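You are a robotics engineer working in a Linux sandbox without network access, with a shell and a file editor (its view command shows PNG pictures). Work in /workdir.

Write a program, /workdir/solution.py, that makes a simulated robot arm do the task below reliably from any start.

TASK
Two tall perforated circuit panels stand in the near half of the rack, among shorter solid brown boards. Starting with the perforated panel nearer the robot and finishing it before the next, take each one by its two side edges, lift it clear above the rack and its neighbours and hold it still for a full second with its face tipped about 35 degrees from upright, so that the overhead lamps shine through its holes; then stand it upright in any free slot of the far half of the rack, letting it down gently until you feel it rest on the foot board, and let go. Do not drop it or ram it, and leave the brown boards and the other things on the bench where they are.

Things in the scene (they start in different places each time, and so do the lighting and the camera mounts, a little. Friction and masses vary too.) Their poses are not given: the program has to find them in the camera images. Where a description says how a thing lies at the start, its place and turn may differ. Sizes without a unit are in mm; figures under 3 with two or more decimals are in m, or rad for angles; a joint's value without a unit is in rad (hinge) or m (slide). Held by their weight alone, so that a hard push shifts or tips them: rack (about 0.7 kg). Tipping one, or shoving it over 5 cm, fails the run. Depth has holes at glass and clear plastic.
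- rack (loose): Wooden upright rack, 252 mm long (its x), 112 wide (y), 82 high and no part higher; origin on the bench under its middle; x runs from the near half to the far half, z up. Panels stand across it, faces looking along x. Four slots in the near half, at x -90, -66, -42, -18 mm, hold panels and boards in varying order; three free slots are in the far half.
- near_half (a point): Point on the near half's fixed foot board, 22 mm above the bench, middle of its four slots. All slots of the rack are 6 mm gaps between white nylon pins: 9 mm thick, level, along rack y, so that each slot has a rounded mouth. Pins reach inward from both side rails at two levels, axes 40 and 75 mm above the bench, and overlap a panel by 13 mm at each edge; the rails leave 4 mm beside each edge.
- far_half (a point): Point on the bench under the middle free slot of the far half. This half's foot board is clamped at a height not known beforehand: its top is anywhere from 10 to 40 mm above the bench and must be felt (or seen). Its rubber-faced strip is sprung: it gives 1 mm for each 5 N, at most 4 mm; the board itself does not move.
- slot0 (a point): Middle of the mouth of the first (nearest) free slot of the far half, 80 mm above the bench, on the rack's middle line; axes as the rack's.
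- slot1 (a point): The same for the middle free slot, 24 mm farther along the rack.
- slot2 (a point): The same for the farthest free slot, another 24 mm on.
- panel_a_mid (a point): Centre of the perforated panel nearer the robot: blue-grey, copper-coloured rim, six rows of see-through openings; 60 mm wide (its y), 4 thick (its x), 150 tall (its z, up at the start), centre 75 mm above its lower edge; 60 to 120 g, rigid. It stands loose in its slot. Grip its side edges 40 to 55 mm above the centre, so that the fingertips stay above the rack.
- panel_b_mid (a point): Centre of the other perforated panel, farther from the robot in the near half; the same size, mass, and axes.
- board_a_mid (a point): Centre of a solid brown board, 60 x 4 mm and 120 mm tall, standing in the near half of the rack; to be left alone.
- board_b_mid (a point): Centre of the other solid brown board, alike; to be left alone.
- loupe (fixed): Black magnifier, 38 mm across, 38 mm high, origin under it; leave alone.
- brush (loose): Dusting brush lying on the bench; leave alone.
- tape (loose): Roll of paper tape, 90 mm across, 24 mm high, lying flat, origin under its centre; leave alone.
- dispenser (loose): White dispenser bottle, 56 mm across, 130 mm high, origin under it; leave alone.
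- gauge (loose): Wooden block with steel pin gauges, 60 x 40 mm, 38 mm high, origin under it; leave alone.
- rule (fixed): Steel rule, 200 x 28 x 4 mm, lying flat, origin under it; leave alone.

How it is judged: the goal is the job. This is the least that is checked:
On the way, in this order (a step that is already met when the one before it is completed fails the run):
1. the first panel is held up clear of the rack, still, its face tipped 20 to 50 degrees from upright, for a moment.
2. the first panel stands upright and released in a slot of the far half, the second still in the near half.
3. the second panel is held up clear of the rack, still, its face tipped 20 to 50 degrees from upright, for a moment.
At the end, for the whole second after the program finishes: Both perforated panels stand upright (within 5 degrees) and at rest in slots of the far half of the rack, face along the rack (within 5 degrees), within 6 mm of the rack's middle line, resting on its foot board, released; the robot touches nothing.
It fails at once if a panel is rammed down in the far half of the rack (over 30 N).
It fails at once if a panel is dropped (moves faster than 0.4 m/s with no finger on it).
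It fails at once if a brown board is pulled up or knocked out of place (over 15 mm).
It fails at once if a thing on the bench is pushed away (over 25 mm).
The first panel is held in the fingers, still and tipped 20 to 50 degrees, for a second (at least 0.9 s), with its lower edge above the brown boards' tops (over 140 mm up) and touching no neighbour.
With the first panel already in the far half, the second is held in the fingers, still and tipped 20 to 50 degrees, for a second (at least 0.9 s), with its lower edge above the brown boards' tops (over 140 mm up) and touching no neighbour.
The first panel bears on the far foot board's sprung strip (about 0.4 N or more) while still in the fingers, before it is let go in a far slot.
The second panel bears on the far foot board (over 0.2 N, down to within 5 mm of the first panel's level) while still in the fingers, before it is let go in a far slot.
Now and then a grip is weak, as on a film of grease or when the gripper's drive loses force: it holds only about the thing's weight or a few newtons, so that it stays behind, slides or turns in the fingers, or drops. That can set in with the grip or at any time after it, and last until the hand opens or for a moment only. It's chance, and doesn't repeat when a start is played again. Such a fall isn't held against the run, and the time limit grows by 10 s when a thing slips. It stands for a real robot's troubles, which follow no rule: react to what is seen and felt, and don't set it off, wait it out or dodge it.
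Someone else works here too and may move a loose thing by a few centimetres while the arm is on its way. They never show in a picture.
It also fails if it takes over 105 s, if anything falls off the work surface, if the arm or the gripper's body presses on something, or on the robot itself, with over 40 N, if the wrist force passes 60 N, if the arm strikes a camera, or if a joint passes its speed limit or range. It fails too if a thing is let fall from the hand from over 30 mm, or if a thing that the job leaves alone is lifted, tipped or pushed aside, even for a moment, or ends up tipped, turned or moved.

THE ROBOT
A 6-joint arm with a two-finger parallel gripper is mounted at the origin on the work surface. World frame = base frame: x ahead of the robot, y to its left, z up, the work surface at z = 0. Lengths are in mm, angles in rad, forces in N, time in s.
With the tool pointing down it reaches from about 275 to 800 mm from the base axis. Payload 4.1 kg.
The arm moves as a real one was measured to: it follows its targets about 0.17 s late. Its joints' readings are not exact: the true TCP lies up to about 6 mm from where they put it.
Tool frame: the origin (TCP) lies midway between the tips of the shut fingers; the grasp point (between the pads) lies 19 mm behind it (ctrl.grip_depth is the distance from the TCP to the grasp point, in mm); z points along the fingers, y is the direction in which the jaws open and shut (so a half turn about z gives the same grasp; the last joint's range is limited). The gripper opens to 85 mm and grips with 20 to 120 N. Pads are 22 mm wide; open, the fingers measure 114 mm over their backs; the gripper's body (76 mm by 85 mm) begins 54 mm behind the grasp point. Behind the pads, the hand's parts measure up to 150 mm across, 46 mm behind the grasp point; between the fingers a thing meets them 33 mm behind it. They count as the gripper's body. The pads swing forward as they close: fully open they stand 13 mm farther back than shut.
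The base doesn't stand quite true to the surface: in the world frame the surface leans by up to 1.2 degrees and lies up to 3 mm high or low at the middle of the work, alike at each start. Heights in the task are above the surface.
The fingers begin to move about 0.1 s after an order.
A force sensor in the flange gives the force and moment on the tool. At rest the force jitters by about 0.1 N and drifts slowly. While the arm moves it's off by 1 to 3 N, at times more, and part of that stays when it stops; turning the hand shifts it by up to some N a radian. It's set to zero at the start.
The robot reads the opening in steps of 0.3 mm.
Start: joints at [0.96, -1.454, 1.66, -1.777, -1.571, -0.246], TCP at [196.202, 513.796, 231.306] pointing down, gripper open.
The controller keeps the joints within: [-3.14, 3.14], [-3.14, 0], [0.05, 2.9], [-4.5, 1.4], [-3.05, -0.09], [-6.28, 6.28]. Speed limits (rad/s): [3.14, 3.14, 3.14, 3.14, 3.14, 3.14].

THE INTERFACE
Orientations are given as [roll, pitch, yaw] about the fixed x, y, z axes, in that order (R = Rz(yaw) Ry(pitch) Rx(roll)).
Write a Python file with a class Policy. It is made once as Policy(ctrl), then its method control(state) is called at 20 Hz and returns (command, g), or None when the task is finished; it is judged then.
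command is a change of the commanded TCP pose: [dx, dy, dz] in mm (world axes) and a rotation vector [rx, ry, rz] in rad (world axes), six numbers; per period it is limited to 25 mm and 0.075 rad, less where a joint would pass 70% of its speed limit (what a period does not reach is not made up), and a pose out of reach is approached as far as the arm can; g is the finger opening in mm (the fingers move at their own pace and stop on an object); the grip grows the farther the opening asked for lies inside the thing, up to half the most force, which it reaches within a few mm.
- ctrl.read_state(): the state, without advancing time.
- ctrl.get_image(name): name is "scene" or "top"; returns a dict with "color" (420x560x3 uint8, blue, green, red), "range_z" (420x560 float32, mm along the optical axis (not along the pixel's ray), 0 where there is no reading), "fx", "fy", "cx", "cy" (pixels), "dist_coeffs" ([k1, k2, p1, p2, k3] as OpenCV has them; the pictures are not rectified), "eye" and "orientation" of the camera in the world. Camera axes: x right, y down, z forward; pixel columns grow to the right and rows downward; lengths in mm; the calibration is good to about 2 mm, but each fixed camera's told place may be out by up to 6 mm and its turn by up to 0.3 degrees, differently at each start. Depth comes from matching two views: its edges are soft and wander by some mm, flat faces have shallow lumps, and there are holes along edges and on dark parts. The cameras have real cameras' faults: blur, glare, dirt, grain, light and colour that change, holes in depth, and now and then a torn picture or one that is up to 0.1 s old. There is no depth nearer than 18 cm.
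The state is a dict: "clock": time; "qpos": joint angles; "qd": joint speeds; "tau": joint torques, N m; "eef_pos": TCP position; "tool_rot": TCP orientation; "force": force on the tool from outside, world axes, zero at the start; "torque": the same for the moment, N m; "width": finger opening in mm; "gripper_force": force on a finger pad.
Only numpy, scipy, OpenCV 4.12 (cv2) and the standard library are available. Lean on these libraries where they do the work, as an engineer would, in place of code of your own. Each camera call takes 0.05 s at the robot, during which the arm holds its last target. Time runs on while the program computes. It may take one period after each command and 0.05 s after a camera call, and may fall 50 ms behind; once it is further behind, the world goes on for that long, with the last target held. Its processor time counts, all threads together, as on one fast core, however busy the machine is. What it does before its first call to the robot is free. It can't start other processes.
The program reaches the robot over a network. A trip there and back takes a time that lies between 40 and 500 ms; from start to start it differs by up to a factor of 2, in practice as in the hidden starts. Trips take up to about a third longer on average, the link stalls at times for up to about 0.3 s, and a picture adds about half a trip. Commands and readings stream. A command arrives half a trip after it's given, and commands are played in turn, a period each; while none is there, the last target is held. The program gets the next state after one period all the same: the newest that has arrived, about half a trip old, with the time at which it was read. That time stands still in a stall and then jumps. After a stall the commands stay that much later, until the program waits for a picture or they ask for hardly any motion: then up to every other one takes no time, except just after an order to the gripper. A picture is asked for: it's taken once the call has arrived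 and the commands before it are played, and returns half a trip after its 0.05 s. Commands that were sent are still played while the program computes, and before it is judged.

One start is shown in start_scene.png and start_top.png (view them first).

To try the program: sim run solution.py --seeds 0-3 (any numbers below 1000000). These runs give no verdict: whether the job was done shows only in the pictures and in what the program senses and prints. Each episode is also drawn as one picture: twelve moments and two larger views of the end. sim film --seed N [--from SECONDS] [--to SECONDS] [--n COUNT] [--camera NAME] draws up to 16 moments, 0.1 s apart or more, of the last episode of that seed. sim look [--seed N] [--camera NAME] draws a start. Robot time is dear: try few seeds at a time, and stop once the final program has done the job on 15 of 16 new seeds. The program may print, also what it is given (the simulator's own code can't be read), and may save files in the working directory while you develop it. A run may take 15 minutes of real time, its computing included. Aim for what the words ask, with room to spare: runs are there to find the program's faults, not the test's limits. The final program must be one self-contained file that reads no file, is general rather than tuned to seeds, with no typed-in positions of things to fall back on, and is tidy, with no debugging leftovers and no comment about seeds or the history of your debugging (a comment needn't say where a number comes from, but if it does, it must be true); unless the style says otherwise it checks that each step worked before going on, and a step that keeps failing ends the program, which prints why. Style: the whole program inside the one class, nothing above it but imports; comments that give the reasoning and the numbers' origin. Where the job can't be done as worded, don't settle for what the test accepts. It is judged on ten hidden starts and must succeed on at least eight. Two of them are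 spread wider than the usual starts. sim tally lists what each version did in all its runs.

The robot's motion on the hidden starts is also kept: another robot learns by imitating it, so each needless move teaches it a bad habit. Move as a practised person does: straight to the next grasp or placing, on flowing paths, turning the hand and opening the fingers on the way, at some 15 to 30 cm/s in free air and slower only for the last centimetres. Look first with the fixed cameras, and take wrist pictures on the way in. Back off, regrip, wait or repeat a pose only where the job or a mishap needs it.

View /workdir/start_scene.png

View /workdir/start_top.png

```bash
cd /workdir; ls -la; sim --help; sim run --help; sim film --help; sim look --help; nproc; python3 -V; python3 -c "import matplotlib"
```

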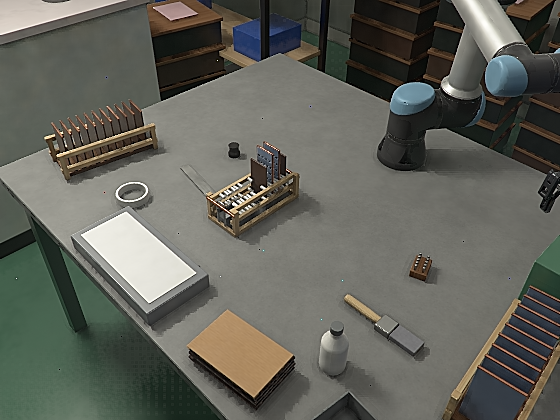

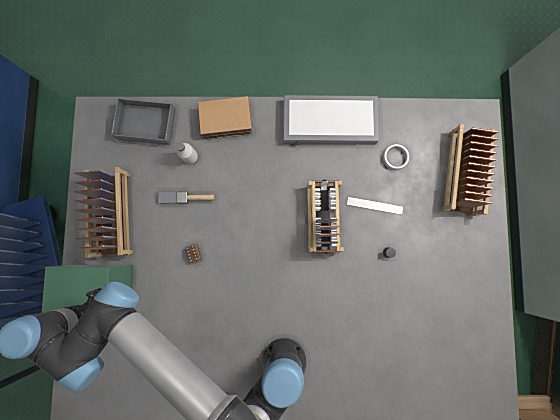

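```text
total 636
drwxr-xr-x  3 agent agent   4096 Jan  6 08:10 .
drwxr-xr-x 23 root  root    4096 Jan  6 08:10 ..
drwxr-xr-x  2 agent agent   4096 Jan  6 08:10 pics
-rw-r--r--  1 agent agent 327901 Jan  1  1970 start_scene.png
-rw-r--r--  1 agent agent 305026 Jan  1  1970 start_top.png
usage: sim [-h] {run,look,film,tally} ...

positional arguments:
  {run,look,film,tally}

options:
  -h, --help            show this help message and exit
usage: sim run [-h] [--seeds SEEDS] [--film] program

positional arguments:
  program

options:
  -h, --help     show this help message and exit
  --seeds SEEDS
  --film
usage: sim film [-h] [--seed SEED] [--from START] [--to STOP] [--n N]
                [--camera CAMERA]

options:
  -h, --help       show this help message and exit
  --seed SEED
  --from START
  --to STOP
  --n N
  --camera CAMERA
usage: sim look [-h] [--seed SEED] [--camera CAMERA]

options:
  -h, --help       show this help message and exit
  --seed SEED
  --camera CAMERA
4
Python 3.13.15
Traceback (most recent call last):
  File "<string>", line 1, in <module>
    import matplotlib
ModuleNotFoundError: No module named 'matplotlib'
```

```bash
cd /workdir; mkdir -p data; cat > cap.py <<'E'
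import numpy as np, pickle, time, os
class Policy:
    def __init__(s, ctrl):
        s.c=ctrl
        st=ctrl.read_state(); print(st, [a for a in dir(ctrl) if not a.startswith('_')], ctrl.grip_depth)
        d={'st':st,'scene':[],'top':[]}
        for i in range(3):
            for n in ('scene','top'):
                d[n].append(ctrl.get_image(n)); print(n, ctrl.read_state()['clock'])
        for n in ('scene','top'): print({k:v for k,v in d[n][0].items() if k not in('color','range_z')})
        k=len(os.listdir('/workdir/data'))
        pickle.dump(d,open(f'/workdir/data/c{k}.pkl','wb'))
    def control(s,st): return None
E
sim run cap.py --seeds 0-1; ls data pics
```

```text
seed 0: ran (4.78 s)
  peaks (forces smoothed over 0.04 s; joint_speed as a share of its limit): {'wrist_N': 0.02, 'joint_speed': 0.0}
  printed:
    {'clock': 0.0, 'qpos': array([ 0.959904, -1.4535  ,  1.660008, -1.777296, -1.5708  , -0.246108]), 'qd': array([ 3.83628257e-04, -2.06163769e-04, -8.43543132e-04,  7.55919989e-05,
           -3.85041106e-04, -1.51560357e-04]), 'tau': array([ 1.28807570e-01, -2.83562037e+01, -2.25869073e+01, -2.51562398e+00,
           -3.85725007e-03,  8.73746453e-03]), 'eef_pos': array([196.19722862, 513.79360923, 231.30185795]), 'tool_rot': array([3.14159112e+00, 8.97079868e-06, 1.20601200e+00]), 'force': array([0., 0., 0.]), 'torque': array([-7.12216829e-05, -1.00211183e-03,  6.06187869e-04]), 'gripper_force': 0.0, 'width': 85.488} ['MotionError', 'get_image', 'grip_depth', 'read_state'] 18.700000000000003
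    scene 0.3833
    top 1.0083
    scene 1.55
    top 2.1083
    scene 2.75
    top 3.275
    {'fx': 539.5833333333334, 'fy': 539.5833333333334, 'cx': 279.5, 'cy': 209.5, 'dist_coeffs': array([0., 0., 0., 0., 0.]), 'eye': array([1221.09157927,  712.80594186,  982.89670405]), 'orientation': array([-2.30626636, -0.00960165,  2.3642589 ])}
    {'fx': 342.97375, 'fy': 342.57124999999996, 'cx': 283.70875, 'cy': 212.5975, 'dist_coeffs': array([-5.293e-02,  5.821e-02,  7.000e-05,  2.400e-04, -1.911e-02]), 'eye': array([ 355.89126619,  -18.5137961 , 1210.11738356]), 'orientation': array([-2.99210473,  0.00417671, -1.57811302])}
seed 1: ran (4.04 s)
  peaks (forces smoothed over 0.04 s; joint_speed as a share of its limit): {'wrist_N': 0.02, 'joint_speed': 0.0}
  printed:
    {'clock': 0.0, 'qpos': array([ 0.959904, -1.4535  ,  1.659996, -1.777296, -1.5708  , -0.246096]), 'qd': array([-0.00013913,  0.00016234, -0.00073205,  0.00035875,  0.00106963,
            0.00050804]), 'tau': array([ 1.33531164e-01, -2.83847673e+01, -2.25761264e+01, -2.51238912e+00,
            2.02131364e-02,  2.03089793e-02]), 'eef_pos': array([196.19966372, 513.7970867 , 231.307662  ]), 'tool_rot': array([ 3.14158820e+00, -2.66767054e-06,  1.20600000e+00]), 'force': array([0., 0., 0.]), 'torque': array([0.01161505, 0.00774292, 0.00437668]), 'gripper_force': 0.0, 'width': 85.488} ['MotionError', 'get_image', 'grip_depth', 'read_state'] 18.700000000000003
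    scene 0.3
    top 0.7917
    scene 1.2667
    top 1.6917
    scene 2.1333
    top 2.625
    {'fx': 539.5833333333334, 'fy': 539.5833333333334, 'cx': 279.5, 'cy': 209.5, 'dist_coeffs': array([0., 0., 0., 0., 0.]), 'eye': array([1224.03672167,  691.62276784,  944.40567293]), 'orientation': array([-2.29956164, -0.00777801,  2.34229681])}
    {'fx': 342.97375, 'fy': 342.57124999999996, 'cx': 283.70875, 'cy': 212.5975, 'dist_coeffs': array([-5.293e-02,  5.821e-02,  7.000e-05,  2.400e-04, -1.911e-02]), 'eye': array([ 338.30211974,   -8.06758225, 1231.17056369]), 'orientation': array([-2.98336332,  0.00993285, -1.59072977])}
2 run
data:
c0.pkl
c1.pkl

pics:
```

```bash
cd /workdir; cat > lib.py <<'E'
import numpy as np, pickle, cv2
from scipy.spatial.transform import Rotation as Rot
def load(k): return pickle.load(open(f'/workdir/data/{k}.pkl','rb'))
def K(im): return np.array([[im['fx'],0,im['cx']],[0,im['fy'],im['cy']],[0,0,1]])
def Rm(im): return Rot.from_euler('xyz',im['orientation']).as_matrix()
def cloud(im):
    v,u=np.mgrid[:420,:560]
    n=cv2.undistortPoints(np.stack([u,v],-1).reshape(-1,1,2).astype(float),K(im),im['dist_coeffs']).reshape(420,560,2)
    z=im['range_z']; p=np.dstack([n*z[...,None],z])@Rm(im).T+im['eye']; p[z==0]=np.nan
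    return p
def proj(im,P):
    c=(np.asarray(P,float).reshape(-1,3)-im['eye'])@Rm(im)
    return cv2.projectPoints(c,np.zeros(3),np.zeros(3),K(im),im['dist_coeffs'])[0].reshape(-1,2)
def crop(im,c,r=55,s=8):
    u,v=proj(im,c)[0].round().astype(int)
    a=im['color'][v-r:v+r,u-r:u+r]
    z=cloud(im)[v-r:v+r,u-r:u+r,2]
    zc=cv2.applyColorMap(np.clip((np.nan_to_num(z)+20)/200*255,0,255).astype(np.uint8),cv2.COLORMAP_TURBO); zc[np.isnan(z)]=0
    return np.hstack([cv2.resize(a,None,fx=s,fy=s,interpolation=cv2.INTER_CUBIC),cv2.resize(zc,None,fx=s,fy=s,interpolation=cv2.INTER_NEAREST)])
E
python3 -c "
from lib import *
for k in (0,1):
    d=load(f'c{k}')
    cv2.imwrite(f'pics/v{k}.png',np.vstack([crop(d[n][0],[520,-130,60],70,6) for n in('scene','top')]))
"; sim look --seed 2; sim look --seed 2 --camera wrist
```

View /workdir/pics/v0.png

View /workdir/pics/v1.png

```text
picture: /workdir/pics/look_1.png
refused: cameras: scene, top
```

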